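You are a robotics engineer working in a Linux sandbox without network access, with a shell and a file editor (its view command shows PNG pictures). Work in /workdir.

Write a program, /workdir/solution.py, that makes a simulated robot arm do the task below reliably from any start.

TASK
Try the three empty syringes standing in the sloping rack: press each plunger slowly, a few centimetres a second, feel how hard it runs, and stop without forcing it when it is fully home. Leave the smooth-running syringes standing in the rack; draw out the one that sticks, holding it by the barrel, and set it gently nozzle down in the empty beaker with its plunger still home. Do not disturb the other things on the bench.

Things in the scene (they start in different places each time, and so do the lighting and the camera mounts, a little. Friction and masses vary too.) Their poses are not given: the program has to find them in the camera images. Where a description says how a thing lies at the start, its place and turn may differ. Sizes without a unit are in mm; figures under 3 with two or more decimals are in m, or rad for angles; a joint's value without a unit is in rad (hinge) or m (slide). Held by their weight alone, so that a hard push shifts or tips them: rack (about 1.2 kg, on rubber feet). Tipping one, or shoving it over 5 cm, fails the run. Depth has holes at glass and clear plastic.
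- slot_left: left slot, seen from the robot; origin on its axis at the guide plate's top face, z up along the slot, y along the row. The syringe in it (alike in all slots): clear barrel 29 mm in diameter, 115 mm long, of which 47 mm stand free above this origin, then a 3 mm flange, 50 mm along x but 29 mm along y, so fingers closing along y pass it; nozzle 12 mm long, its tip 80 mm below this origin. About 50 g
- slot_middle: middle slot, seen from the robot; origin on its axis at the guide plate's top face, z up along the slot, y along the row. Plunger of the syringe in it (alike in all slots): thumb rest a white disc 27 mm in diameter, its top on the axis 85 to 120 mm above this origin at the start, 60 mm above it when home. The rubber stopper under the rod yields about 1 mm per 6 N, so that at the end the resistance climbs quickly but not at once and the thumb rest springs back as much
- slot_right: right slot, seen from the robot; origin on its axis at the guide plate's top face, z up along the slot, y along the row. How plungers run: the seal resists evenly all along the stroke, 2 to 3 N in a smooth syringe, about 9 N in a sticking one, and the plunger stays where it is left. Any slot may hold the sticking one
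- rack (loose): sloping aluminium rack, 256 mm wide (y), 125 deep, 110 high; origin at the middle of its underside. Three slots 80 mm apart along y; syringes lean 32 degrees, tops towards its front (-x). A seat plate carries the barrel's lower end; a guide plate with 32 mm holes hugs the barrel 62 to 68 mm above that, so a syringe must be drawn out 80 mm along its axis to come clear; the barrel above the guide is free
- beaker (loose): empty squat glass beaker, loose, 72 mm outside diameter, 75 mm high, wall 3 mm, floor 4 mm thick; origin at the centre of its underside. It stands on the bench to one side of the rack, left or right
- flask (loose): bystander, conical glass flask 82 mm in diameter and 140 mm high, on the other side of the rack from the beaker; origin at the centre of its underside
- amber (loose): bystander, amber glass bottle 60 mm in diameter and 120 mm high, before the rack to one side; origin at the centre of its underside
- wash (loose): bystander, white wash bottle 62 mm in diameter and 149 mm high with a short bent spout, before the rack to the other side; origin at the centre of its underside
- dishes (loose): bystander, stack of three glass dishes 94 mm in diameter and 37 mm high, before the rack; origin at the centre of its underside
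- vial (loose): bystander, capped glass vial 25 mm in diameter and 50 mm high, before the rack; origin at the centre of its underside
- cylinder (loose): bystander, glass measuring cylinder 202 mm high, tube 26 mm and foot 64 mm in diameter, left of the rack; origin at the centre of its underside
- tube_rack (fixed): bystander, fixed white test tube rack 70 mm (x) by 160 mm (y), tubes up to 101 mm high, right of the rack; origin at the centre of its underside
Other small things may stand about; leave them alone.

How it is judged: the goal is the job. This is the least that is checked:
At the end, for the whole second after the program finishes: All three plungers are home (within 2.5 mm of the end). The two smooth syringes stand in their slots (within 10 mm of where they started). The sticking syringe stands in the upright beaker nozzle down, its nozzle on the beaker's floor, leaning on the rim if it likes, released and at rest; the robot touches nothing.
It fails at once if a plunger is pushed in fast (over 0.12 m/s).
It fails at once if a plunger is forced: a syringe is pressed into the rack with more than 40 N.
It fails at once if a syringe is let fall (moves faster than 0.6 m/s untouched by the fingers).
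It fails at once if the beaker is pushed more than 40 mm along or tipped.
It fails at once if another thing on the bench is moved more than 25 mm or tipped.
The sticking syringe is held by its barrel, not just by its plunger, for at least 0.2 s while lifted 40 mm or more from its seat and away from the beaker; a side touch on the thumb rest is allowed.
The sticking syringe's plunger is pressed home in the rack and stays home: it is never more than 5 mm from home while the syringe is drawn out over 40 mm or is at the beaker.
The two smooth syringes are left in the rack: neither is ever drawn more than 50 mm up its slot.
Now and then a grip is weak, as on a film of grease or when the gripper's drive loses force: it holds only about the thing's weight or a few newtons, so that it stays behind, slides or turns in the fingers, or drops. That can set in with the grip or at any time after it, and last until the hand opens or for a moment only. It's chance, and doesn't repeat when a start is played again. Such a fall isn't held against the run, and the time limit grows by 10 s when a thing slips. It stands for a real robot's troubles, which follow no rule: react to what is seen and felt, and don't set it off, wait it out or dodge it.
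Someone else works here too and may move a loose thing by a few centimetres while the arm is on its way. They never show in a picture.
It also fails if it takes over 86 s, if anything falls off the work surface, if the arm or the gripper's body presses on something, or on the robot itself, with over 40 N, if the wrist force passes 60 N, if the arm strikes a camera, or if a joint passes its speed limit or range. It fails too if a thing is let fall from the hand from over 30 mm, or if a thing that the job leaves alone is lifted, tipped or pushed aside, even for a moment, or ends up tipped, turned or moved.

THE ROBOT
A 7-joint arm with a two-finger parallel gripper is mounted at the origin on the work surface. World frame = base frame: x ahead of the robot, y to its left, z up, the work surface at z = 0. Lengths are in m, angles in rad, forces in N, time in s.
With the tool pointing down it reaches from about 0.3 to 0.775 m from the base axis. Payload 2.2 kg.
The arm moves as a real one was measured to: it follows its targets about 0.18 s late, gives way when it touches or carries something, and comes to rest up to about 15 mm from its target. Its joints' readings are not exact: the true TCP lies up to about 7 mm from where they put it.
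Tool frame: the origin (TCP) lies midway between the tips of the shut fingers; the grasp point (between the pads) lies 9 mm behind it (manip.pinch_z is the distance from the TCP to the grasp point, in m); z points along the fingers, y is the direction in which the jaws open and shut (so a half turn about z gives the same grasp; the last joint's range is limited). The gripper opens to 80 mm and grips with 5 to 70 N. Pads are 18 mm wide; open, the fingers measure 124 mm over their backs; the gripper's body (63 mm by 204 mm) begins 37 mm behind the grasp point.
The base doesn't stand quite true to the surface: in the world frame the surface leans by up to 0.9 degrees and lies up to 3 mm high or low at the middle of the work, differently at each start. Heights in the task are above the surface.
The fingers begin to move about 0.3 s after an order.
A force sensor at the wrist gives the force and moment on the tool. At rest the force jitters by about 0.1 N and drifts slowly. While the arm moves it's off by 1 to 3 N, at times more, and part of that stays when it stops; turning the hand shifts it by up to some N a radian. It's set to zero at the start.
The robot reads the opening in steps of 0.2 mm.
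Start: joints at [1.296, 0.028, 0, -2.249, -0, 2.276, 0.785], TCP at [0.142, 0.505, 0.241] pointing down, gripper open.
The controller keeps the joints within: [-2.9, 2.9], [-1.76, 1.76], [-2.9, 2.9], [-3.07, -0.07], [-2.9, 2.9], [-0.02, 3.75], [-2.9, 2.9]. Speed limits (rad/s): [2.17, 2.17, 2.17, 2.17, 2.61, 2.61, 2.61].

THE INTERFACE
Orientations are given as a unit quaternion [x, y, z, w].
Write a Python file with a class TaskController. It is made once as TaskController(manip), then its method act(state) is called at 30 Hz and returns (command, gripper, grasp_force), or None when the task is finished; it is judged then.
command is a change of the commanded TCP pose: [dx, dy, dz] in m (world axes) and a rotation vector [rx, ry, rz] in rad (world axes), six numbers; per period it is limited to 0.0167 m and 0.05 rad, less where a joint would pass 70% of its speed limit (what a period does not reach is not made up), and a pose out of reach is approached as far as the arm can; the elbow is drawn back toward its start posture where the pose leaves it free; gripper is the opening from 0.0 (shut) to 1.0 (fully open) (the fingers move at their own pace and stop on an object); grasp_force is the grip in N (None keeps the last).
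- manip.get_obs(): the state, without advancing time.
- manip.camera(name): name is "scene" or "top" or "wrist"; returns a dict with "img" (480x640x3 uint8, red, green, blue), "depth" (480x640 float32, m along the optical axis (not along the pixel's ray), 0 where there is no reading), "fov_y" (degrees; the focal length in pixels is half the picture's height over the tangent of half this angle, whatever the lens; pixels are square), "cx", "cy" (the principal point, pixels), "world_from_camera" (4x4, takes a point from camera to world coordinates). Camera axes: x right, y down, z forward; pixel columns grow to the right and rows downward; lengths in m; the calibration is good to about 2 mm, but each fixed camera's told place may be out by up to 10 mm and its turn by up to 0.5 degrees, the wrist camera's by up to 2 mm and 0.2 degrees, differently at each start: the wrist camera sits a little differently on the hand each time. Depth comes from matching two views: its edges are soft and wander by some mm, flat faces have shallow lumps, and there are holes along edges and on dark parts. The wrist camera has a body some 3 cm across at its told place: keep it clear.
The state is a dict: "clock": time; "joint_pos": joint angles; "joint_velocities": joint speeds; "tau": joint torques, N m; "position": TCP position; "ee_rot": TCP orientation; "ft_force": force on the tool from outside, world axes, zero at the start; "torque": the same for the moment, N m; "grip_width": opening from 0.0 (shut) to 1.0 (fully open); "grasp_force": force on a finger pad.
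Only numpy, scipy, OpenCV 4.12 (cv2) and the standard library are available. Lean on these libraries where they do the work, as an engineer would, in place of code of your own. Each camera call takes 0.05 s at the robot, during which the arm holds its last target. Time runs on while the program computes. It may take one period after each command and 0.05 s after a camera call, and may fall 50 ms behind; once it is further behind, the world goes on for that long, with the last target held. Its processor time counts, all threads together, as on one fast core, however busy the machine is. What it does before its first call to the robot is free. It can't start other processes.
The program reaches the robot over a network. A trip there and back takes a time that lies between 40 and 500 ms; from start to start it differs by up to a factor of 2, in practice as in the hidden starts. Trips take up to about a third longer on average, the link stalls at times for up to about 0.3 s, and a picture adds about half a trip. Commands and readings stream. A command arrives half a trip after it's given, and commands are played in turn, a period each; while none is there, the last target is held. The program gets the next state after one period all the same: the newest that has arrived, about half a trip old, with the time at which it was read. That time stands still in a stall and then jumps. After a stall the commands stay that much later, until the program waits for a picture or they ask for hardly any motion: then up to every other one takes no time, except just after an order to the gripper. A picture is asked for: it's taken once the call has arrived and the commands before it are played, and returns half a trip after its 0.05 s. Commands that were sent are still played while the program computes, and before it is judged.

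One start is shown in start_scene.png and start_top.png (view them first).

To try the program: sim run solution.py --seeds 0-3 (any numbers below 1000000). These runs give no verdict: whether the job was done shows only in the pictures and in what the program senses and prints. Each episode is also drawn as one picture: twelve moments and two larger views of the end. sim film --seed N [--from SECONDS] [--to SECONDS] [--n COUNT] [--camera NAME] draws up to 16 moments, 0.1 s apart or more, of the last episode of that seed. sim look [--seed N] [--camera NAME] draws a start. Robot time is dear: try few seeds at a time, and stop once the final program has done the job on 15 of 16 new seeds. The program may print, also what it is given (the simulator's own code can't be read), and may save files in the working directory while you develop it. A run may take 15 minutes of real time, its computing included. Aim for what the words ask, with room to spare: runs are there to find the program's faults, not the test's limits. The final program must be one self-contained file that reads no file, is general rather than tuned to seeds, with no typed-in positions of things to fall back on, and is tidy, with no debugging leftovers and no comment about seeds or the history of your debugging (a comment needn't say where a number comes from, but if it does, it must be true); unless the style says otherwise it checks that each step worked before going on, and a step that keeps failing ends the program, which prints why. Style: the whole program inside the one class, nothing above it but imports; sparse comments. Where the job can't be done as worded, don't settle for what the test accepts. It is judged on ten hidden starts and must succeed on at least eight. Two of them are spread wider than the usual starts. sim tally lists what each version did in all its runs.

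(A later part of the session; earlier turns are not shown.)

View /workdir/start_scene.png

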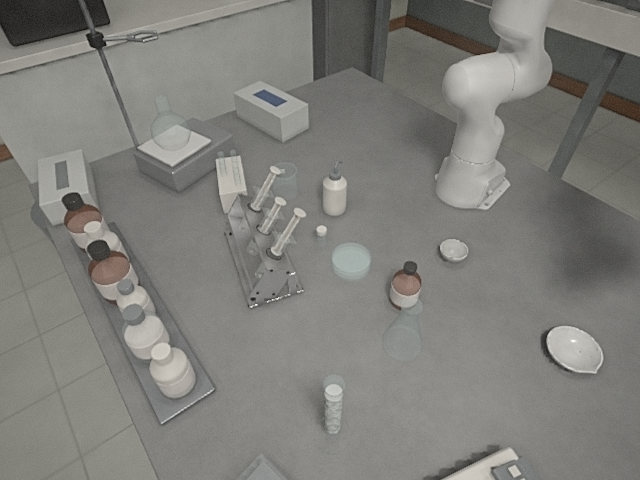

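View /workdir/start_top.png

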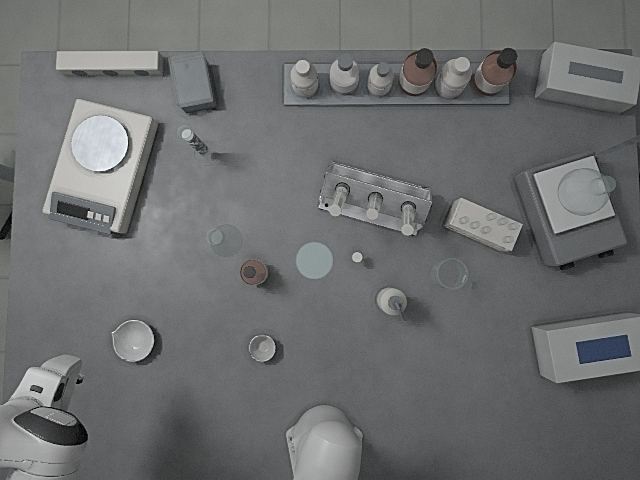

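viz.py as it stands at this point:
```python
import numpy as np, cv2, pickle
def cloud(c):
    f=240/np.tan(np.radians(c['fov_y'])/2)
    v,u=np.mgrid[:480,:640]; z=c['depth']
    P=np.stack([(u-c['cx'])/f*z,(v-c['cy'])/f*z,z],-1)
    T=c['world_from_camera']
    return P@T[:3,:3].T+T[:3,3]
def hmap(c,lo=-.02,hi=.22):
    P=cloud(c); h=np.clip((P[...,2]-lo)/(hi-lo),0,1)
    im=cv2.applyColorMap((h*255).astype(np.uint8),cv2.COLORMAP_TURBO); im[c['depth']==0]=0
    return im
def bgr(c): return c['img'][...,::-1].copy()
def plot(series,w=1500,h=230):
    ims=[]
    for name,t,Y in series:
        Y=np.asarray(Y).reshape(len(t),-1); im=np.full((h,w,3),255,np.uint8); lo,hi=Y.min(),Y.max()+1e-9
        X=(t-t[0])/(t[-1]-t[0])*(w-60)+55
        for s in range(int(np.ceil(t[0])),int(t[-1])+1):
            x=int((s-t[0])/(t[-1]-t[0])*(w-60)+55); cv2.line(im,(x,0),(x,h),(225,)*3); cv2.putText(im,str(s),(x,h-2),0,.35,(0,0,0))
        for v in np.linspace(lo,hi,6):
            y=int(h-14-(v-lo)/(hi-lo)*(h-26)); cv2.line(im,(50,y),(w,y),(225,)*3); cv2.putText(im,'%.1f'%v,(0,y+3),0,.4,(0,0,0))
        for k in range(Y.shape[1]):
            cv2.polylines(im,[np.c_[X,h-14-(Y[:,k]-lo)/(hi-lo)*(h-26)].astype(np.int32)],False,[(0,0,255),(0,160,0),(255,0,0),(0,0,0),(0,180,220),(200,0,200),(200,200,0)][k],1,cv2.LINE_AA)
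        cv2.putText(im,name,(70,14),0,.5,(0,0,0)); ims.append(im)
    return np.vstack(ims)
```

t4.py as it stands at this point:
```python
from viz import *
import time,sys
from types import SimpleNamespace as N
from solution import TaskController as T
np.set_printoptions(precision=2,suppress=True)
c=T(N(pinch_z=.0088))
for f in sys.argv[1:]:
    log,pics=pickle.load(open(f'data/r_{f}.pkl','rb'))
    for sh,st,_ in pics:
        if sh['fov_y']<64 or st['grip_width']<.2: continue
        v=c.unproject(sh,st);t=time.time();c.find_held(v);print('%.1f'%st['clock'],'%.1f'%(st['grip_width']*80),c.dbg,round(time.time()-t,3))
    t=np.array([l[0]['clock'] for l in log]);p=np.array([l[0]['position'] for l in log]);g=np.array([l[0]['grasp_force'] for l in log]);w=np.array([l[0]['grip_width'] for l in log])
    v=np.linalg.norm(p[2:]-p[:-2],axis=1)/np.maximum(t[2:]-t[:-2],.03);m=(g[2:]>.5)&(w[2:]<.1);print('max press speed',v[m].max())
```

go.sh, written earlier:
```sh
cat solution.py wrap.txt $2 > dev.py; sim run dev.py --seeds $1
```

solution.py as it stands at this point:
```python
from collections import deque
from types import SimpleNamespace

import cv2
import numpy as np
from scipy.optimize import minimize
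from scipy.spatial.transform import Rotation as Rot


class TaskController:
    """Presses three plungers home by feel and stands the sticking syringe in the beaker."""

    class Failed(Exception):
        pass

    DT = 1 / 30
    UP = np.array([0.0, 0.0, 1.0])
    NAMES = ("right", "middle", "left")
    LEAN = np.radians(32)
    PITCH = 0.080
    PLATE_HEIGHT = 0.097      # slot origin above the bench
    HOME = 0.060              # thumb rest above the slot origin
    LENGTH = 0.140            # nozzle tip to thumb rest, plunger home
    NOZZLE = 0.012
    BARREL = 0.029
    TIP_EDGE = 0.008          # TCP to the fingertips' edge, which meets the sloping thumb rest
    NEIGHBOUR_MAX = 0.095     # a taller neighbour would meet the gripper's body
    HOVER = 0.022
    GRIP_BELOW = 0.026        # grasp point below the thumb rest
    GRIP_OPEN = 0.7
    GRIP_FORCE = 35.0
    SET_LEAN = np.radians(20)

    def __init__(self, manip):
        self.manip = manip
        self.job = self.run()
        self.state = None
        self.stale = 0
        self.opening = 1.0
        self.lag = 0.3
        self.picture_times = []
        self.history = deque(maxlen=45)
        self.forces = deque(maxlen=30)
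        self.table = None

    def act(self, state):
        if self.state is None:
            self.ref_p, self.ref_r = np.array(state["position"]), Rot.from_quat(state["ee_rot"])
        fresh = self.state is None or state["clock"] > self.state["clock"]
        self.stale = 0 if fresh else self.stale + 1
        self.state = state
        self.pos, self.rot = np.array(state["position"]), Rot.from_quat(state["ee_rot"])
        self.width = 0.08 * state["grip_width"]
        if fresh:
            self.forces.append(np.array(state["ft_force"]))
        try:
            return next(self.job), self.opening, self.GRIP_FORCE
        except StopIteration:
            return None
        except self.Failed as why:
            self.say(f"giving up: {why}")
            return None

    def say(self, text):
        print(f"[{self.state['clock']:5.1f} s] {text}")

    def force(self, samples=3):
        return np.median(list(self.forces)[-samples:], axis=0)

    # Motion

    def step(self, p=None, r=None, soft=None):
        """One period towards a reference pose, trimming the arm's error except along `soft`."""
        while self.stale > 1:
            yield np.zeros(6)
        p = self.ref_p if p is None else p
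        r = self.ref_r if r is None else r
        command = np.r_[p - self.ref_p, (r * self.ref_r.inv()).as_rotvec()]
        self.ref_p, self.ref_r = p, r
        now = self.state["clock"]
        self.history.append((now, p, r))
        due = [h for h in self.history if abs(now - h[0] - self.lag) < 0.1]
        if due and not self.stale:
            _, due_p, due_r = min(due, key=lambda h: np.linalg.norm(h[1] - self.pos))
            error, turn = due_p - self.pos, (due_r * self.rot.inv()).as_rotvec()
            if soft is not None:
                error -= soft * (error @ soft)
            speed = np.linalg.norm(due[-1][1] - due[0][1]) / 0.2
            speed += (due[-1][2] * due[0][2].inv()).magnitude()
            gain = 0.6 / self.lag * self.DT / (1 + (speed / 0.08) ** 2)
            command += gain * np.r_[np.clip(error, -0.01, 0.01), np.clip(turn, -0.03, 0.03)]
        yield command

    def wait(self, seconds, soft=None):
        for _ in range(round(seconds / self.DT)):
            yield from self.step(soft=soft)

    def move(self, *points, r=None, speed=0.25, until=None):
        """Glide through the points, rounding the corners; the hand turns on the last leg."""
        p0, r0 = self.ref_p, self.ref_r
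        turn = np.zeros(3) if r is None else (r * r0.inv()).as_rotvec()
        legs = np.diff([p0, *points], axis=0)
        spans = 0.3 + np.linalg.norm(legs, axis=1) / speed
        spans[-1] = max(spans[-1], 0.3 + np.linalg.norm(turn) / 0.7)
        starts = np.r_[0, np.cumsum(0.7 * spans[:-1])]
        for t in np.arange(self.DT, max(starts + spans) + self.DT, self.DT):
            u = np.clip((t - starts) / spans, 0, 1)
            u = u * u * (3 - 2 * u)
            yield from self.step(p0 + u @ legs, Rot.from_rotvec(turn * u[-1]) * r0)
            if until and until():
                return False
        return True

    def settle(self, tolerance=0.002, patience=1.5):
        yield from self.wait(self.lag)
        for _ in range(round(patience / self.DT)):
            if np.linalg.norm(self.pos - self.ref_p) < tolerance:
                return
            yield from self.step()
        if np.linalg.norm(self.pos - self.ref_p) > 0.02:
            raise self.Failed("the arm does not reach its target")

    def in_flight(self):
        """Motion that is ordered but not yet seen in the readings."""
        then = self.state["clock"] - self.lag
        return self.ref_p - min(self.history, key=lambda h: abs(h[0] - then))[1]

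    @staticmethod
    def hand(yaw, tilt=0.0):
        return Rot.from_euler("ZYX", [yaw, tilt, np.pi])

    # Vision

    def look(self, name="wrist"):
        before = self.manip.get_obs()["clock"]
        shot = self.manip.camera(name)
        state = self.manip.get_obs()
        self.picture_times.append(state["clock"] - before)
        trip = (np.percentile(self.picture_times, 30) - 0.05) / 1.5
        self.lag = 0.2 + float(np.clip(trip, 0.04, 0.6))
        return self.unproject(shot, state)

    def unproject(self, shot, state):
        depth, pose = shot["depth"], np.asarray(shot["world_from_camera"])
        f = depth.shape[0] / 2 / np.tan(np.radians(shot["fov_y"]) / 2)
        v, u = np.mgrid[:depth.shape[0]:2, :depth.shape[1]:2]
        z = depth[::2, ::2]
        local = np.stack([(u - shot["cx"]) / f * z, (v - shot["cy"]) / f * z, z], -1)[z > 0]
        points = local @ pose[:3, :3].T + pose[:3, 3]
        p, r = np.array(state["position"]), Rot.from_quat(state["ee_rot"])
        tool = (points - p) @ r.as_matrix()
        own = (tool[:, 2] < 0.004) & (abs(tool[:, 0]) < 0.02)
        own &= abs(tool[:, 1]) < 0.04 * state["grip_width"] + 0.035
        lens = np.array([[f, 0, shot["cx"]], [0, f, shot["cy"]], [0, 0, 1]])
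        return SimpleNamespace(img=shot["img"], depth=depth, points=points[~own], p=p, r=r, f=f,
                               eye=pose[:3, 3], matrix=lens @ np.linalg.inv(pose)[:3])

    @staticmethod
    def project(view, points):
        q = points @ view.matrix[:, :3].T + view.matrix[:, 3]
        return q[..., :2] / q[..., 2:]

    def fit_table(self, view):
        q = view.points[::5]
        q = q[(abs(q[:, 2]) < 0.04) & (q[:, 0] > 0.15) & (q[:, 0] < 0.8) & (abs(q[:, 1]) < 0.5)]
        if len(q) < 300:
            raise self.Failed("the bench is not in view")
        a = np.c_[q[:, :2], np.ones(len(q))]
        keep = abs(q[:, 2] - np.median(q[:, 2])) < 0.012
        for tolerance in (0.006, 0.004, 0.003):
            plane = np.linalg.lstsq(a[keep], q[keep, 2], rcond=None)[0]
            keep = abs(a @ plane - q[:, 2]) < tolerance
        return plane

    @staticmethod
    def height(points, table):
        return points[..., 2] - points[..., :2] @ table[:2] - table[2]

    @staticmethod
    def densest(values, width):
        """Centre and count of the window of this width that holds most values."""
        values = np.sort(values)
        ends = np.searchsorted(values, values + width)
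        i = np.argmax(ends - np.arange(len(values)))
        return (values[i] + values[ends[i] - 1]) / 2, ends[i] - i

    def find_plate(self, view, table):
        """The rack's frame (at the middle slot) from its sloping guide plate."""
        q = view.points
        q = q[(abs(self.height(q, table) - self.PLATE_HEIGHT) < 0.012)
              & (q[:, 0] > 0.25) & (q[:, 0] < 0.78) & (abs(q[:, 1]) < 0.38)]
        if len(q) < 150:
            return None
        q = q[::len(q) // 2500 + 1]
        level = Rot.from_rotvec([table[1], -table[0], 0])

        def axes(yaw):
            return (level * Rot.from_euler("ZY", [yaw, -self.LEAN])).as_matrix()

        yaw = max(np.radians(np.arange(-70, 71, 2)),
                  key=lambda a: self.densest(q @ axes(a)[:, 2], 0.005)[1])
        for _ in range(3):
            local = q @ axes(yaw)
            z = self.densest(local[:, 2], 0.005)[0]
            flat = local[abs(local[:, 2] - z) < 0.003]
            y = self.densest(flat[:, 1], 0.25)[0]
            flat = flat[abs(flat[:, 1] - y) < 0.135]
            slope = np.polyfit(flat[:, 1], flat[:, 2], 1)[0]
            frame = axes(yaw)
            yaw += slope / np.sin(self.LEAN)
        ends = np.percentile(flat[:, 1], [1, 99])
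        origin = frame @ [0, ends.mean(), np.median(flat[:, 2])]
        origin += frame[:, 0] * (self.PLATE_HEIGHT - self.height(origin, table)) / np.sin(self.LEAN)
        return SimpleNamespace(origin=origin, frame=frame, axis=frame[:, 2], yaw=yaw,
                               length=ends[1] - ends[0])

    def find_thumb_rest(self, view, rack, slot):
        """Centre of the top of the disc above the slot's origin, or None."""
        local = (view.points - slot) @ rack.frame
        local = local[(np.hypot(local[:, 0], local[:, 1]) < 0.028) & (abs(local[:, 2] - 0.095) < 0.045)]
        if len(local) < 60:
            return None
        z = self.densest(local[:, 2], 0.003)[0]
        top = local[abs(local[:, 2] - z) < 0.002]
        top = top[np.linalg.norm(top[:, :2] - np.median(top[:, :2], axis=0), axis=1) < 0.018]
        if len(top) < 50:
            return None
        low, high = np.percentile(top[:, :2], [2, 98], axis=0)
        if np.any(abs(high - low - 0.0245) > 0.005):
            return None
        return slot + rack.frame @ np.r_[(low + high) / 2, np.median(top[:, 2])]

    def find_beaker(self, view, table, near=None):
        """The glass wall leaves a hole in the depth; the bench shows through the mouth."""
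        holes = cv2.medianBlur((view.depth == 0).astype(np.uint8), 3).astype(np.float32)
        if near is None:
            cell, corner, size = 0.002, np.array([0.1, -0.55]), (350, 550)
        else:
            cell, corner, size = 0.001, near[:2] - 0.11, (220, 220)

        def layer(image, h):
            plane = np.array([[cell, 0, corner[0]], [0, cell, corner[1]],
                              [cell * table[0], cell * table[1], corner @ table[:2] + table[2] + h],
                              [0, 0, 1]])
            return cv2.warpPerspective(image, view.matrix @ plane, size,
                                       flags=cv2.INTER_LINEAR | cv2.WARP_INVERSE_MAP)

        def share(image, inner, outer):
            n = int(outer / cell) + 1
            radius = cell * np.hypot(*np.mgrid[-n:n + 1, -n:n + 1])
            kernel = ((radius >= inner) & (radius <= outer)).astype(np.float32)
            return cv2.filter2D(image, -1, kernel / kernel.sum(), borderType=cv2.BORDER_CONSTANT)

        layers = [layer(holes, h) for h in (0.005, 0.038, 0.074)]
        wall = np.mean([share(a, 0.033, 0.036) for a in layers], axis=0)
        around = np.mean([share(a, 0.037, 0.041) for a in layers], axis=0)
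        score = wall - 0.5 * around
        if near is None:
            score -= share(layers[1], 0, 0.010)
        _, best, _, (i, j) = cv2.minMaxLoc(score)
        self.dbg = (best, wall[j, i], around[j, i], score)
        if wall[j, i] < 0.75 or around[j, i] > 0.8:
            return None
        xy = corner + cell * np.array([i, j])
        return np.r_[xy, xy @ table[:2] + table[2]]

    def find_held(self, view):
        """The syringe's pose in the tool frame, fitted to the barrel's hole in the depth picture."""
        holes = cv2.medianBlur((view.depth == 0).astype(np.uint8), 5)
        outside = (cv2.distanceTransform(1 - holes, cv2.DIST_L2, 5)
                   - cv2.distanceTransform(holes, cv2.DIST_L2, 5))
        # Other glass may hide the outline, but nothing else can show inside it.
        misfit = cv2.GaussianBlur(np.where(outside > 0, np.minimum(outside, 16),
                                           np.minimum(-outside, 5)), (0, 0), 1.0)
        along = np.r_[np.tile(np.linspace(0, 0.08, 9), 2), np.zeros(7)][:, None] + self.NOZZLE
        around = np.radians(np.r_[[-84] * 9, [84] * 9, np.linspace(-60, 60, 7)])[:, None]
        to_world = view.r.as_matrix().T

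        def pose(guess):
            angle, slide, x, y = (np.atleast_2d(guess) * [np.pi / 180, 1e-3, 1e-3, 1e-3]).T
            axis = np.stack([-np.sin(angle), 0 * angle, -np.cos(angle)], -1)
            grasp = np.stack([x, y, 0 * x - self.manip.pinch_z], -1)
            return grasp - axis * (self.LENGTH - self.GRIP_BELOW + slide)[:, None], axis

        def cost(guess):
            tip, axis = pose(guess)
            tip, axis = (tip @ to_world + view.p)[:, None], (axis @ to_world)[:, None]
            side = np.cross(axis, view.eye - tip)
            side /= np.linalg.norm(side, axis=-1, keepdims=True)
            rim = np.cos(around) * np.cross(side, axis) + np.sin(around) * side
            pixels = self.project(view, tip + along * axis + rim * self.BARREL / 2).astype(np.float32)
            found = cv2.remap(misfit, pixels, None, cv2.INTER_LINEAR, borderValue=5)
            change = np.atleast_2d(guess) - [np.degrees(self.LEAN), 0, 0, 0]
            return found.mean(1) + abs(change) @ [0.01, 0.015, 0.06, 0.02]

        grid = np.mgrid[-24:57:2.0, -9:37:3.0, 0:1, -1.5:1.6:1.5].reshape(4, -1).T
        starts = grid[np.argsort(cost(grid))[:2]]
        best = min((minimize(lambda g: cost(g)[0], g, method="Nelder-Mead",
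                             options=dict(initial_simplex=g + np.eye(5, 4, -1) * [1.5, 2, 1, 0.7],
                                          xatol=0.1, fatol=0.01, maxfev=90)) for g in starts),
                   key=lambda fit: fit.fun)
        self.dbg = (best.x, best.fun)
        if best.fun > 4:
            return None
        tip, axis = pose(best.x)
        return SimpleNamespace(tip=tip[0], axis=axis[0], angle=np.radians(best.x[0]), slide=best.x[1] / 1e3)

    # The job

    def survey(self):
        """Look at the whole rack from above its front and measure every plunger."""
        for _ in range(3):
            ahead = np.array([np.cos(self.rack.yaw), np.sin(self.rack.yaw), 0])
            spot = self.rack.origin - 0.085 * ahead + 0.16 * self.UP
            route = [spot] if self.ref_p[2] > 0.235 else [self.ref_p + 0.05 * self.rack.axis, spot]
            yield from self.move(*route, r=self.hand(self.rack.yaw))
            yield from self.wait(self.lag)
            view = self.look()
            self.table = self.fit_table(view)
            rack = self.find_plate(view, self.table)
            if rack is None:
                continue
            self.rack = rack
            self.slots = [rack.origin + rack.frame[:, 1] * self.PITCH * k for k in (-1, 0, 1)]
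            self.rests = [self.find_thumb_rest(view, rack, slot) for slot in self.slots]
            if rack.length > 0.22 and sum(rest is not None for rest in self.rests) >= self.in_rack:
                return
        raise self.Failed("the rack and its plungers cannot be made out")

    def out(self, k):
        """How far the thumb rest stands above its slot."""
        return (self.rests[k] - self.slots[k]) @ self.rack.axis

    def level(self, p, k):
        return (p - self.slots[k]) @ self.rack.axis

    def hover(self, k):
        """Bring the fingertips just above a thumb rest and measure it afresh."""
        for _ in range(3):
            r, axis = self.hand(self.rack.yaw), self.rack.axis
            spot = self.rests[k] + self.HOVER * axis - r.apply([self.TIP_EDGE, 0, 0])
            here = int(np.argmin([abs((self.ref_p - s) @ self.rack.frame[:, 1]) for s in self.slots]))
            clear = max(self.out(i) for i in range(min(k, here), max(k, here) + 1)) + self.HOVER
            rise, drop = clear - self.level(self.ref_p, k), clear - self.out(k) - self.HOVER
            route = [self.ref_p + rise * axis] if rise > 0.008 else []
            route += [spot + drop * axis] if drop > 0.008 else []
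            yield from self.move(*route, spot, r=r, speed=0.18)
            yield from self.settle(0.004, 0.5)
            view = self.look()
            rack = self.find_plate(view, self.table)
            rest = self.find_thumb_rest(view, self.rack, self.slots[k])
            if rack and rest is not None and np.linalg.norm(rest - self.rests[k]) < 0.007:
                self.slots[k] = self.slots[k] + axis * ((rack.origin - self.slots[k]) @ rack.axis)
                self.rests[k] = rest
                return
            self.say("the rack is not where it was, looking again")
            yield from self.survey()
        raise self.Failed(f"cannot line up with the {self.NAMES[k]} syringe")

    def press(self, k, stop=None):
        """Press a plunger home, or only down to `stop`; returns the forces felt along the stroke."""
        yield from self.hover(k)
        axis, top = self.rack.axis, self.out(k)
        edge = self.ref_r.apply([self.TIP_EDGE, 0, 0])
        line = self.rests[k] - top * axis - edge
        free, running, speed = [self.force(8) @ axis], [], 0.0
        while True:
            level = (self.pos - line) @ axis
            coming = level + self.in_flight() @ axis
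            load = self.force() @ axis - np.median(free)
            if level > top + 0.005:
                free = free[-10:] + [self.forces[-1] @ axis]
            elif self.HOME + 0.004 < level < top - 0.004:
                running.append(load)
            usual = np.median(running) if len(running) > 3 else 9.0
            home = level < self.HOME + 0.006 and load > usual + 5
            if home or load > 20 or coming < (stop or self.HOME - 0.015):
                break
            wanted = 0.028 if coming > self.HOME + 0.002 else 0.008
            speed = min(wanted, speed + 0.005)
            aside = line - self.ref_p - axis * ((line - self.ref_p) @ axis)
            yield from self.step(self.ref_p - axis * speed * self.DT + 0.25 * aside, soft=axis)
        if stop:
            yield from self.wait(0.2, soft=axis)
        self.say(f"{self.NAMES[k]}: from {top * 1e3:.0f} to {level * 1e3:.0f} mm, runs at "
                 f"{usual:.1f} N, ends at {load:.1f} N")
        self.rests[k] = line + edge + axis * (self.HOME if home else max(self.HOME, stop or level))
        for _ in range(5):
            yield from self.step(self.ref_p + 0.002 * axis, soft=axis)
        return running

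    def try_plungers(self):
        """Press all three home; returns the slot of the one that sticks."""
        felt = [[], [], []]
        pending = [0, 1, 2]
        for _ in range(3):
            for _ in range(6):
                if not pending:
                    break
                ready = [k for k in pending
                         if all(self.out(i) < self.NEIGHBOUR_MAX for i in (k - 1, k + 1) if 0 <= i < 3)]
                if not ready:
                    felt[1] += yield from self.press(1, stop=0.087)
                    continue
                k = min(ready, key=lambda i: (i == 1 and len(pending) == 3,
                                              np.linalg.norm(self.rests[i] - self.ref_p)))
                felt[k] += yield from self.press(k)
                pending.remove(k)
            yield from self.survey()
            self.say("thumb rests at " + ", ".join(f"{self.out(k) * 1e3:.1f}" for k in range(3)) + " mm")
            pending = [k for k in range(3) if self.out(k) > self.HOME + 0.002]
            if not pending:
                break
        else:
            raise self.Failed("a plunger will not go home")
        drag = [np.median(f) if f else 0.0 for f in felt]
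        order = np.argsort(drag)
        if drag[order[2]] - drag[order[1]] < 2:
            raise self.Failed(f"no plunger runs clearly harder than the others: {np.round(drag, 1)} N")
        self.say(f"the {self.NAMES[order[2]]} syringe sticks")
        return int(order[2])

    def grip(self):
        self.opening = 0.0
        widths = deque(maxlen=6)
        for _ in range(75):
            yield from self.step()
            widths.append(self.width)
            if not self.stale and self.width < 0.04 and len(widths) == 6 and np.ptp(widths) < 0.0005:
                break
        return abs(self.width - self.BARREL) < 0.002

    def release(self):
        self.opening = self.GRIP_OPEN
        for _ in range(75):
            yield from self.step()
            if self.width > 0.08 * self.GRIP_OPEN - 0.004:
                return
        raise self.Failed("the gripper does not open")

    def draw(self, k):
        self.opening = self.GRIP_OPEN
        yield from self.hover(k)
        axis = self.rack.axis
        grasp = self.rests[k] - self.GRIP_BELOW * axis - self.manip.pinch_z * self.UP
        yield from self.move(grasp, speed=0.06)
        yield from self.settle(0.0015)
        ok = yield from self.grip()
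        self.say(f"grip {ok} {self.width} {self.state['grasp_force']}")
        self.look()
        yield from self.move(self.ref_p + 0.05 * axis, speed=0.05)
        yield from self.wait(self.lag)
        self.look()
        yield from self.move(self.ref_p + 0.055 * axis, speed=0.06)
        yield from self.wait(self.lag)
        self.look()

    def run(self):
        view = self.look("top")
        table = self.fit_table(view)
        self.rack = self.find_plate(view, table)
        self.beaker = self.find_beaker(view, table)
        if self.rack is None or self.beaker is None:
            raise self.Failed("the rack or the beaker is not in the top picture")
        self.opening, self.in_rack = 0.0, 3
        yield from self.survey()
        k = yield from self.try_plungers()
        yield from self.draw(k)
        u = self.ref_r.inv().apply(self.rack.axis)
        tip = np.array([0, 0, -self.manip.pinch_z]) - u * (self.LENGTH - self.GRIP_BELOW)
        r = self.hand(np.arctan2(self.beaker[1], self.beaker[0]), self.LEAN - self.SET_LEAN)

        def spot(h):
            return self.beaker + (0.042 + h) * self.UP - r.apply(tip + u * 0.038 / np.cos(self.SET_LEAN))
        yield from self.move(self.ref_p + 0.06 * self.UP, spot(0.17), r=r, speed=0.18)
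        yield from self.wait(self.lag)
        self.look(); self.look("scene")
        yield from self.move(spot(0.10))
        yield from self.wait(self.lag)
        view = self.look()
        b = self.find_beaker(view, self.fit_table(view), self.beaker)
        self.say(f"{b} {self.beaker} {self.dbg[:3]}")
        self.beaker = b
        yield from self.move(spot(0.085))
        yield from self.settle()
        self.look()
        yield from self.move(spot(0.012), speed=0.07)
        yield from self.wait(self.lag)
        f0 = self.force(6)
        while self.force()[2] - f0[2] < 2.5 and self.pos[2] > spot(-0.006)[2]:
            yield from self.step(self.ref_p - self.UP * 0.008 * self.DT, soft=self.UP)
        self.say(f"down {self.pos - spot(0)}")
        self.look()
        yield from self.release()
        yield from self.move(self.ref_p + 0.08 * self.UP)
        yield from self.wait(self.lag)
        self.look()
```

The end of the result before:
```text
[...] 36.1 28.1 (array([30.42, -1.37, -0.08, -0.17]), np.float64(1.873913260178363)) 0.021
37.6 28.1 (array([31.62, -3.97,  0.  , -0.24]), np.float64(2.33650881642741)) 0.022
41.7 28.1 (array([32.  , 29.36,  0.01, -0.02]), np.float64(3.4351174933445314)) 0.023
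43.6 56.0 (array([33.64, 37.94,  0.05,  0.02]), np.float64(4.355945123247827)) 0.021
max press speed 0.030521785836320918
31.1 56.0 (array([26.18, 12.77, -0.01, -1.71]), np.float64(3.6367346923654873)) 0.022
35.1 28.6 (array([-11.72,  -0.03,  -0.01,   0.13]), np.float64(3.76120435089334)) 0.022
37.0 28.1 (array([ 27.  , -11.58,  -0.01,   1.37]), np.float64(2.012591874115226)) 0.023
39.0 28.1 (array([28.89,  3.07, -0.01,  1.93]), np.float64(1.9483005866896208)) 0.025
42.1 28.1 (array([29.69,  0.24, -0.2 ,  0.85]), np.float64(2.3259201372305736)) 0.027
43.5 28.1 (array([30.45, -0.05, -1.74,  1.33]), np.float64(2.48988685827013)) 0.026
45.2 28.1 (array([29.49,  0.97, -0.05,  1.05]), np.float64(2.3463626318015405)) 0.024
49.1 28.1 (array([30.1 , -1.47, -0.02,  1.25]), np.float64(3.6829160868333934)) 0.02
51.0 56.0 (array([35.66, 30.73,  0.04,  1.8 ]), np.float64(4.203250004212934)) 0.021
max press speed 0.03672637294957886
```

```bash
cd /workdir; cat > t5.py <<'E'
from viz import *
from types import SimpleNamespace as N
from solution import TaskController as T
from scipy.spatial.transform import Rotation as Rot
np.set_printoptions(precision=1,suppress=True)
c=T(N(pinch_z=.0088));ims=[]
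for f in ('386604','382846'):
    log,pics=pickle.load(open(f'data/r_{f}.pkl','rb'))
    for n,(sh,st,_) in enumerate(pics):
        if sh['fov_y']<64 or not .3<st['grip_width']<.4: continue
        P=cloud(sh)[sh['depth']>0];R=Rot.from_quat(st['ee_rot']);Q=R.inv().apply(P-st['position'])-[0,0,-.0088]
        Q=Q[(abs(Q[:,1])<.009)&(np.linalg.norm(Q,axis=1)<.04)]
        u=np.array([-np.sin(.5585),0,-np.cos(.5585)]);w=np.array([np.cos(.5585),0,-np.sin(.5585)])
        print(len(Q),np.percentile(Q@u,[2,50,98])*1e3,np.percentile(Q@w,[2,50,98])*1e3)
    sh,st,_=pics[-7];v=c.unproject(sh,st);im=bgr(sh);im[sh['depth']==0]//=2
    u=v.r.apply(u);w=v.r.apply(w);y=v.r.apply([0,1,0]);g=v.p+v.r.apply([0,0,-.0088])
    for a in (-.102,-.07,-.04,.013,.026):
        pts=np.array([g+a*u+.0145*(np.cos(t)*w+np.sin(t)*y) for t in np.linspace(0,6.283,40)])
        cv2.polylines(im,[(c.project(v,pts)*2).astype(np.int32)//2],False,(0,0,255))
    ims.append(cv2.resize(im[100:,220:480],None,fx=3,fy=3))
cv2.imwrite('a.png',np.hstack(ims))
E
python3 t5.py
```

View /workdir/a.png

```text
1550 [-33.6 -32.3  18.5] [-1.6 16.9 22.2]
429 [16.2 16.9 18. ] [-1.6  0.5  8.6]
403 [17.1 17.7 19. ] [-1.6  0.4  8.4]
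455 [16.9 17.6 18.8] [-3.3 -1.3  6.6]
464 [17.1 17.7 18.9] [-2.3 -0.5  7.5]
468 [17.5 18.2 19.4] [-1.7  0.2  8.2]
433 [17.1 17.7 18.9] [-1.8 -0.2  7.8]
1712 [-33.4 -32.3  18.2] [-3.1 16.3 22.5]
883 [14.7 16.  17.7] [-3.8 -2.1  6.1]
868 [15.2 16.6 18.3] [-3.7 -1.8  6.3]
941 [16.  17.3 19.1] [-4.6 -2.9  5.3]
897 [15.4 16.7 18.5] [-4.4 -2.7  5.4]
907 [15.6 16.9 18.7] [-3.5 -1.8  6.2]
874 [15.4 16.7 18.4] [-4.  -2.2  5.9]
```

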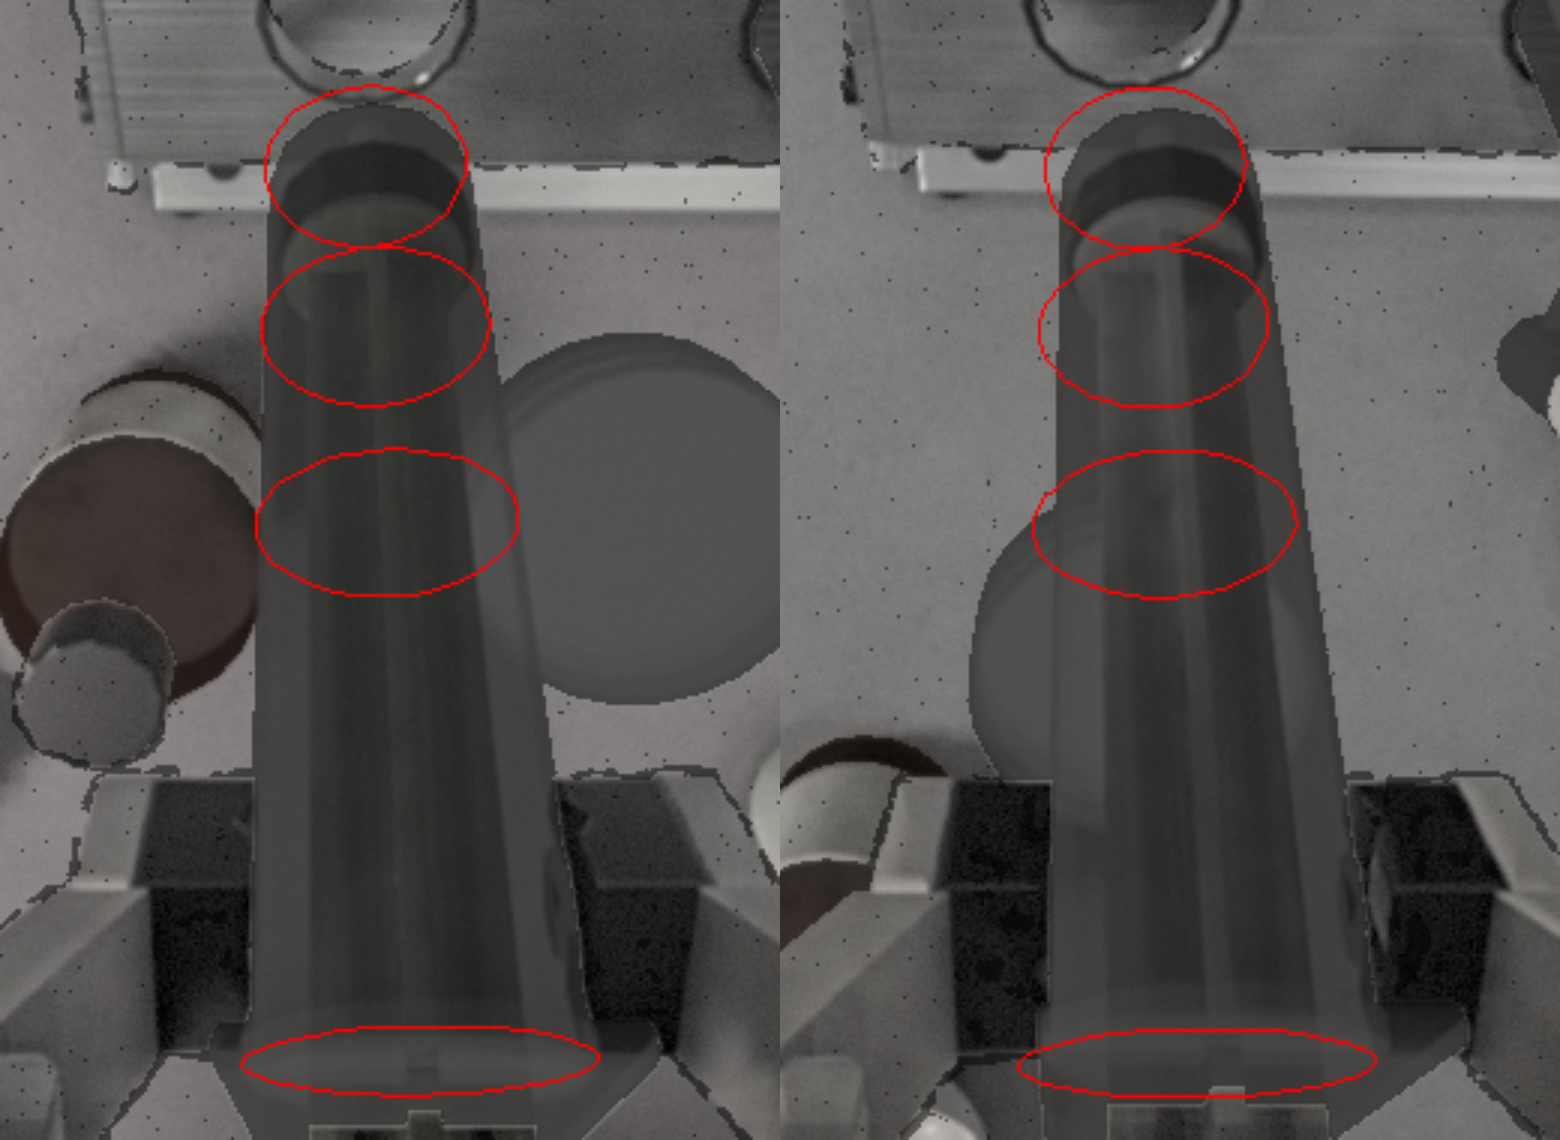

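```bash
cd /workdir; python3 - <<'E'
s=open('solution.py').read()
def rep(a,b):
    global s
    assert s.count(a)==1,a
    s=s.replace(a,b)
rep('''        return SimpleNamespace(img=shot["img"], depth=depth, points=points[~own], p=p, r=r, f=f,
                               eye=pose[:3, 3], matrix=lens @ np.linalg.inv(pose)[:3])''',
'''        between = (abs(tool[:, 1]) < 0.009) & (np.linalg.norm(tool - self.grasp, axis=1) < 0.035)
        return SimpleNamespace(depth=depth, points=points[~own], in_jaws=tool[between], p=p, r=r,
                               eye=pose[:3, 3], matrix=lens @ np.linalg.inv(pose)[:3])''')
rep("        self.table = None\n","        self.grasp = np.array([0, 0, -manip.pinch_z])\n")
rep('''        if near is None:
            score -= share(layers[1], 0, 0.010)
''','''        score[share(layers[1], 0, 0.026) > 0.85] = 0
        if near is None:
            score -= share(layers[1], 0, 0.010)
''')
rep('''            grasp = np.stack([x, y, 0 * x - self.manip.pinch_z], -1)
''','''            grasp = self.grasp + np.stack([x, y, 0 * x], -1)
''')
rep('''            tip, axis = pose(guess)
            tip, axis = (tip''','''            tip, axis = pose(guess)
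            beyond = 0.0
            if len(rod):
                level = axis @ rod.T - np.sum(tip * axis, 1)[:, None] - self.LENGTH
                beyond = np.maximum(abs(level + self.ROD / 2) - self.ROD / 2, 0).mean(1)
            tip, axis = (tip''')
rep('''        to_world = view.r.as_matrix().T
''','''        to_world = view.r.as_matrix().T
        rod = view.in_jaws[::len(view.in_jaws) // 20 + 1]
''')
rep("rim * self.BARREL / 2)","rim * 0.0152)")
rep("return found.mean(1) + abs","return found.mean(1) + 500 * beyond + abs")
rep("    NOZZLE = 0.012\n","    NOZZLE = 0.012\n    ROD = 0.010               # flange to thumb rest, plunger home\n")
rep("TIP_EDGE = 0.008 ","TIP_EDGE = 0.006 ")
rep("clear = max(self.out(i) for i in range(min(k, here), max(k, here) + 1)) + self.HOVER\n",
    "clear = max(self.out(i) for i in range(min(k, here), max(k, here) + 1)) + self.HOVER\n            clear += 0.007 * (k != here)\n")
rep('''            if home or load > 20 or coming < (stop or self.HOME - 0.015):
                break
            wanted = 0.028 if coming > self.HOME + 0.002 else 0.008
            speed = min(wanted, speed + 0.005)
''','''            if home or load > 20 or level < (stop or self.HOME - 0.010) or coming < self.HOME - 0.05:
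                break
            off_line = np.linalg.norm(self.pos - line - level * axis)
            creep = level - speed * self.lag < self.HOME or (off_line > 0.004 and level < top + 0.012)
            speed = max(0.012, speed - 0.005) if creep else min(0.028, speed + 0.005)
''')
rep('''        if stop:
            yield from self.wait(0.2, soft=axis)
''','')
rep("stop=0.087","stop=0.090")
rep('''        for _ in range(5):
            yield from self.step(self.ref_p + 0.002 * axis, soft=axis)
        return running''','''        yield from self.back_off(axis)
        return running''')
rep('''    def in_flight(self):''','''    def back_off(self, direction):
        """Take the load off after a push."""
        periods = max(3, round((self.pos - self.ref_p) @ direction / 0.003) + 2)
        for _ in range(periods):
            yield from self.step(self.ref_p + 0.003 * direction, soft=direction)

    def in_flight(self):''')
rep("sum(rest is not None for rest in self.rests) >= self.in_rack:","all(self.rests[k] is not None for k in range(3) if k != missing):")
rep("def survey(self):","def survey(self, missing=None):")
s=s[:s.index("    def grip(self):")]
s+='''    def grip(self):
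        self.opening = 0.0
        widths = deque(maxlen=5)
        for _ in range(75):
            yield from self.step()
            if not self.stale:
                widths.append(self.width)
            if self.width < 0.04 and len(widths) == 5 and np.ptp(widths) < 0.0007:
                return

    def release(self, opening):
        self.opening = opening
        for _ in range(75):
            yield from self.step()
            if self.width > 0.08 * opening - 0.004:
                return
        raise self.Failed("the gripper does not open")

    def lost(self):
        return self.width < 0.015

    def insecure(self):
        return abs(self.width - self.BARREL) > 0.0018 or self.state["grasp_force"] < self.GRIP_FORCE / 2

    def touch_down(self, direction, travel, limit=2.5):
        """Creep until something resists; returns whether anything did."""
        start, free = self.pos, self.force(6)
        for _ in range(round((travel + 0.02) / 0.01 / self.DT)):
            if (free - self.force()) @ direction > limit:
                return True
            if (self.pos - start) @ direction > travel or self.lost():
                break
            yield from self.step(self.ref_p + direction * 0.01 * self.DT, soft=direction)
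        return False

    def draw(self, k):
        """Grip the barrel and draw it from its slot; returns whether it is in the hand."""
        self.opening = self.GRIP_OPEN
        yield from self.hover(k)
        axis = self.rack.axis
        seat = self.rests[k] - self.GRIP_BELOW * axis - self.ref_r.apply(self.grasp)
        free = self.force(8)
        if not (yield from self.move(seat, speed=0.06, until=lambda: (self.force() - free) @ axis > 7)):
            self.say("the fingers met something on the way to the barrel")
            yield from self.back_off(axis)
            return False
        yield from self.settle(0.0015)
        yield from self.grip()
        firm = yield from self.move(seat + 0.045 * axis, speed=0.055, until=self.insecure)
        yield from self.wait(self.lag)
        rod = self.look().in_jaws @ self.rot.inv().apply(axis) - self.grasp @ self.rot.inv().apply(axis)
        slide = self.GRIP_BELOW - self.ROD - np.percentile(rod, 10) if len(rod) > 10 else 0.0
        if not firm or self.insecure() or slide > 0.005:
            self.say(f"the grip is not firm (slid {slide * 1e3:.0f} mm), putting the syringe back")
            if not self.lost():
                back = (self.ref_p - seat) @ axis - max(slide, 0)
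                free = self.force(8)
                yield from self.move(self.ref_p - max(back, 0) * axis, speed=0.05,
                                     until=lambda: (self.force() - free) @ axis > 5)
                yield from self.wait(self.lag, soft=axis)
            yield from self.release(self.GRIP_OPEN)
            return False
        yield from self.move(seat + 0.105 * axis, speed=0.075, until=self.lost)
        yield from self.wait(self.lag)
        self.held = None if self.lost() else self.find_held(self.look())
        if self.held is None and not self.lost():
            raise self.Failed("the syringe cannot be made out in the hand")
        if self.held and self.held.slide > 0.005:
            yield from self.move(self.ref_p + self.held.slide * axis, speed=0.075)
        return not self.lost()

    def over_beaker(self, r, height):
        """TCP position that has the nozzle this high, with the leaning barrel centred in the beaker."""
        axis = r.apply(self.held.axis)
        ahead = r.apply([1, 0, 0]) * [1, 1, 0]
        offset = np.clip(-0.038 * (axis @ ahead) / axis[2], 0.008, 0.018)
        return self.beaker + offset * ahead / np.linalg.norm(ahead) + height * self.UP - r.apply(self.held.tip)

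    def free_heading(self, obstacles, tilt):
        """The hand's heading at the beaker that keeps fingers, body and camera clear."""
        boxes = np.array([[[-0.045, -0.060, -1], [0.012, 0.060, 0.0]],
                          [[-0.032, -0.102, -1], [0.032, 0.102, -0.046]],
                          [[0.030, -0.045, -1], [0.100, 0.045, -0.065]]])
        reach = np.linalg.norm((obstacles - self.beaker)[:, :2], axis=1)
        obstacles = obstacles[(reach > 0.048) & (reach < 0.2)]
        outward = np.arctan2(self.beaker[1], self.beaker[0])

        def merit(turn):
            r = self.hand(outward + turn, tilt)
            local = ((obstacles - self.over_beaker(r, 0.004)) @ r.as_matrix())[:, None]
            gap = np.linalg.norm(local - np.clip(local, boxes[:, 0], boxes[:, 1]), axis=-1).min(1)
            gap = np.sort(np.r_[gap, [0.04] * 3])
            return gap[2] - 0.006 * abs(turn) - 1e-6 * np.sum(gap == 0)

        turn = max(np.radians(np.arange(-90, 91, 15)), key=merit)
        self.dbg2 = (np.degrees(turn), merit(turn), merit(0))
        return outward + turn

    def sight_beaker(self):
        """Measure the beaker and the syringe in the hand afresh."""
        yield from self.wait(self.lag)
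        view = self.look()
        if self.lost():
            return None
        table = self.fit_table(view)
        beaker = self.find_beaker(view, table, self.beaker)
        if beaker is None:
            return None
        self.beaker, self.held = beaker, self.find_held(view) or self.held
        self.say(f"DBG {np.round(beaker, 4)} {np.round(self.dbg[0], 1)} {self.dbg[1]:.2f}")
        return view

    def stand_in_beaker(self):
        """Carry the syringe over and set it on the beaker's floor; returns False if it is dropped."""
        tilt = max(self.held.angle - self.SET_LEAN, 0.0)
        r = self.hand(np.arctan2(self.beaker[1], self.beaker[0]), tilt)
        nozzle = self.ref_p + self.ref_r.apply(self.held.tip)
        lifted = self.ref_p + max(0.185 - nozzle[2], 0.01) * self.UP
        yield from self.move(lifted, self.over_beaker(r, 0.18), r=r, speed=0.2, until=self.lost)
        for _ in range(3):
            view = yield from self.sight_beaker()
            if self.lost():
                return False
            if view:
                break
        else:
            raise self.Failed("the beaker cannot be found from above it")
        seen = np.vstack([view.points[::3], self.tall_things])
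        r = self.hand(self.free_heading(seen[(seen[:, 2] > 0.07) & (seen[:, 2] < 0.22)], tilt), tilt)
        self.say(f"DBG heading {self.dbg2}")
        for _ in range(6):
            yield from self.move(self.over_beaker(r, 0.095), r=r, speed=0.15, until=self.lost)
            yield from self.settle(0.003, 0.8)
            view = yield from self.sight_beaker()
            if self.lost():
                return False
            if view is None or np.linalg.norm((self.over_beaker(r, 0) - view.p)[:2]) > 0.005:
                continue
            free = self.force(8)
            clear = yield from self.move(self.over_beaker(r, 0.088), self.over_beaker(r, 0.012), speed=0.06,
                                         until=lambda: (self.force() - free)[2] > 4 or self.lost())
            if clear:
                yield from self.wait(self.lag, soft=self.UP)
                floor = self.over_beaker(r, 0.004)
                felt = yield from self.touch_down(-self.UP, self.pos[2] - floor[2] + 0.008)
            if self.lost():
                return False
            above = self.pos[2] - self.over_beaker(r, 0.004)[2]
            if above < 0.035:
                break
            self.say("the syringe met something on its way into the beaker")
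        else:
            raise self.Failed("the syringe will not go into the beaker")
        self.say(f"DBG down {above * 1e3:.1f} {clear and felt}")
        yield from self.lean_to_rim()
        yield from self.release(0.9)
        return True

    def lean_to_rim(self):
        """A syringe that has turned upright in the fingers is tilted, so that it has not far to sink."""
        lean = np.arcsin(self.ref_r.apply(self.held.axis)[:2] @ self.ref_r.apply([0, 1, 0])[1::-1] * [1, -1])
        return
        yield

    def stands_in_beaker(self):
        view = self.look()
        table = self.fit_table(view)
        beaker = self.find_beaker(view, table, self.beaker)
        self.beaker = self.beaker if beaker is None else beaker
        top = view.points[abs(self.height(view.points, table) - 0.128) < 0.02]
        return np.sum(np.linalg.norm((top - self.beaker)[:, :2], axis=1) < 0.06) > 40

    def run(self):
        view = self.look("top")
        table = self.fit_table(view)
        self.rack, self.beaker = self.find_plate(view, table), self.find_beaker(view, table)
        if self.rack is None or self.beaker is None:
            raise self.Failed("the rack or the beaker is not in the top picture")
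        points = view.points - np.outer(view.points[:, 2] - self.height(view.points, table), self.UP)
        beside = np.any(abs((points - self.rack.origin) @ self.rack.frame[:, :2]) > [0.04, 0.11], axis=1)
        self.tall_things = points[beside & (points[:, 2] > 0.07)]
        self.opening = 0.0
        yield from self.survey()
        k = yield from self.try_plungers()
        for _ in range(4):
            drawn = yield from self.draw(k)
            if drawn:
                break
        else:
            raise self.Failed("the syringe cannot be drawn out")
        yield from self.stand_in_beaker()
        yield from self.move(self.ref_p + 0.09 * self.UP, speed=0.12)
        yield from self.wait(self.lag)
        self.say(f"stands {self.stands_in_beaker()}")
'''
s=s.replace('''        lean = np.arcsin(self.ref_r.apply(self.held.axis)[:2] @ self.ref_r.apply([0, 1, 0])[1::-1] * [1, -1])
        return
        yield
''','''        across = self.ref_r.apply([0, 1, 0])
        lean = np.arcsin(np.cross(self.UP, self.ref_r.apply(self.held.axis)) @ across)
        short = self.SET_LEAN - np.radians(3) - lean
        if short > np.radians(4):
            r = Rot.from_rotvec(across * short) * self.ref_r
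            nozzle = self.ref_p + self.ref_r.apply(self.held.tip)
            yield from self.move(nozzle - r.apply(self.held.tip), r=r, speed=0.03)
            yield from self.wait(self.lag, soft=self.UP)
''')
open('solution.py','w').write(s)
E
python3 t4.py 386604 382846; sh go.sh 3-6
```

```text
25.8 56.0 (array([19.39, 54.78,  0.78,  2.79]), np.float64(4.61237707309361)) 0.035
28.9 28.1 (array([-12.47,   6.53,   0.02,  -1.83]), np.float64(3.9076558786564917)) 0.027
30.7 28.1 (array([23.36, -0.04,  0.01,  0.45]), np.float64(2.5607545665499254)) 0.023
32.4 28.1 (array([28.6 ,  3.3 , -0.03,  0.6 ]), np.float64(2.25460427198185)) 0.027
34.9 28.1 (array([27.34,  4.41, -0.16, -0.44]), np.float64(2.2510119132099904)) 0.022
36.1 28.1 (array([27.11,  7.1 , -0.19,  0.17]), np.float64(2.260931458481611)) 0.02
37.6 28.1 (array([30.66,  0.91, -2.18, -0.  ]), np.float64(2.632475070233312)) 0.03
41.7 28.1 (array([28.13, -0.23,  0.  ,  0.41]), np.float64(3.631637778798132)) 0.022
43.6 56.0 (array([33.03, 38.73,  0.01,  0.83]), np.float64(4.28517407772773)) 0.026
max press speed 0.030521785836320918
31.1 56.0 (array([-26.26,  37.27,  -0.01,   0.76]), np.float64(5.961616013578985)) 0.024
35.1 28.6 (array([-12.96,   8.29,   0.  ,   0.56]), np.float64(4.338607767179982)) 0.023
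37.0 28.1 (array([21.29,  1.87, -0.02,  1.94]), np.float64(2.516253879781985)) 0.025
39.0 28.1 (array([26.85,  8.62, -0.61,  2.34]), np.float64(2.287419748036503)) 0.028
42.1 28.1 (array([26.95,  6.75, -0.62,  1.41]), np.float64(2.786615131048571)) 0.027
43.5 28.1 (array([26.57,  8.32, -1.03,  1.74]), np.float64(3.0109649327572185)) 0.025
45.2 28.1 (array([26.86,  7.38, -0.23,  1.51]), np.float64(2.8127358671040716)) 0.025
49.1 28.1 (array([28.01,  2.41,  0.01,  1.8 ]), np.float64(3.712778069524715)) 0.025
51.0 56.0 (array([34.3 , 34.14, -0.01,  2.36]), np.float64(4.086549689004734)) 0.025
max press speed 0.03672637294957886
seed 3: ran (48.73 s, 0.28 s of it while the program computed)
  peaks (forces smoothed over 0.04 s; joint_speed as a share of its limit): {'wrist_N': 14.39, 'joint_speed': 0.28}
  printed:
    [  6.2 s] middle: from 95 to 90 mm, runs at 9.0 N, ends at 9.3 N
    [ 12.1 s] left: from 97 to 60 mm, runs at 1.6 N, ends at 7.5 N
    [ 18.4 s] right: from 109 to 59 mm, runs at 2.7 N, ends at 8.0 N
    [ 24.3 s] middle: from 83 to 58 mm, runs at 8.7 N, ends at 14.1 N
    [ 25.9 s] thumb rests at 59.7, 59.7, 59.6 mm
    [ 25.9 s] the middle syringe sticks
    [ 37.5 s] DBG [ 5.21e-01 -1.94e-01  5.00e-04] [27.8  7.2 -0.1  1.7] 2.35
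    [ 37.5 s] DBG heading (np.float64(0.0), np.float64(0.04), np.float64(0.04))
    [ 40.0 s] DBG [ 5.21e-01 -1.92e-01  1.00e-04] [29.2  6.1 -0.8  1. ] 2.68
    [ 44.7 s] DBG down -8.0 False
    [ 47.0 s] stands True
    log 380144 lag 0.32
seed 4: ran (51.27 s, 0.29 s of it while the program computed)
  peaks (forces smoothed over 0.04 s; joint_speed as a share of its limit): {'wrist_N': 15.15, 'joint_speed': 0.32}
  printed:
    [  6.0 s] middle: from 99 to 89 mm, runs at 3.0 N, ends at 3.0 N
    [ 10.8 s] right: from 87 to 62 mm, runs at 1.7 N, ends at 7.5 N
    [ 17.3 s] left: from 114 to 60 mm, runs at 8.8 N, ends at 14.5 N
    [ 19.4 s] the rack is not where it was, looking again
    [ 24.6 s] middle: from 80 to 62 mm, runs at 2.7 N, ends at 8.7 N
    [ 26.0 s] thumb rests at 60.0, 60.0, 59.9 mm
    [ 26.0 s] the left syringe sticks
    [ 38.5 s] DBG [ 0.399  -0.31    0.0038] [28.6  4.2 -3.1  0.5] 2.56
    [ 38.5 s] DBG heading (np.float64(75.0), np.float64(0.032146018366025514), np.float64(0.01902096639678416))
    [ 42.7 s] DBG [ 0.4    -0.306   0.0036] [28.7  5.  -1.4  0.8] 2.59
    [ 47.5 s] DBG down -6.7 True
    [ 49.7 s] stands True
    log 384033 lag 0.28
seed 5: ran (50.28 s, 0.23 s of it while the program computed)
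  peaks (forces smoothed over 0.04 s; joint_speed as a share of its limit): {'wrist_N': 14.39, 'joint_speed': 0.28}
  printed:
    [  6.4 s] middle: from 103 to 89 mm, runs at 2.4 N, ends at 2.4 N
    [ 12.8 s] left: from 118 to 62 mm, runs at 2.9 N, ends at 8.5 N
    [ 18.9 s] right: from 96 to 60 mm, runs at 8.5 N, ends at 14.1 N
    [ 21.1 s] the rack is not where it was, looking again
    [ 26.4 s] middle: from 79 to 62 mm, runs at 2.0 N, ends at 7.7 N
    [ 27.9 s] thumb rests at 59.9, 60.0, 60.0 mm
    [ 27.9 s] the right syringe sticks
    [ 39.2 s] DBG [ 0.449  -0.24   -0.0038] [28.4  3.7 -0.4  0.7] 2.33
    [ 39.2 s] DBG heading (np.float64(-14.999999999999998), np.float64(0.038429203673205105), np.float64(0.03712077302540194))
    [ 41.8 s] DBG [ 0.448  -0.238  -0.0041] [29.5  2.  -0.   0.6] 2.53
    [ 46.4 s] DBG down -3.5 True
    [ 48.6 s] stands True
    log 383573 lag 0.31
seed 6: ran (60.71 s, 0.33 s of it while the program computed)
  peaks (forces smoothed over 0.04 s; joint_speed as a share of its limit): {'wrist_N': 15.94, 'joint_speed': 0.33}
  printed:
    [  7.7 s] middle: from 112 to 90 mm, runs at 1.9 N, ends at 1.9 N
    [ 14.2 s] left: from 90 to 53 mm, runs at 8.8 N, ends at 14.3 N
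    [ 21.5 s] right: from 105 to 59 mm, runs at 2.8 N, ends at 8.1 N
    [ 23.6 s] the rack is not where it was, looking again
    [ 29.4 s] middle: from 86 to 59 mm, runs at 1.7 N, ends at 6.9 N
    [ 30.8 s] thumb rests at 59.8, 59.6, 59.7 mm
    [ 30.8 s] the left syringe sticks
    [ 35.8 s] the grip is not firm (slid -0 mm), putting the syringe back
    [ 48.6 s] DBG [0.582  0.336  0.0068] [26.3  5.5 -0.   1.4] 2.36
    [ 48.6 s] DBG heading (np.float64(0.0), np.float64(0.04), np.float64(0.04))
    [ 50.5 s] DBG [0.58   0.337  0.0064] [26.8  7.  -0.1  0.9] 2.75
    [ 52.0 s] DBG [0.58   0.337  0.0065] [27.5  7.3 -0.4  1.6] 2.59
    [ 56.8 s] DBG down -8.3 False
    [ 59.1 s] stands True
    log 421849 lag 0.29
seed 3 drawn, picture: /workdir/pics/film_14_3.png
seed 4 drawn, picture: /workdir/pics/film_14_4.png
seed 5 drawn, picture: /workdir/pics/film_14_5.png
seed 6 drawn, picture: /workdir/pics/film_14_6.png
4 run
```

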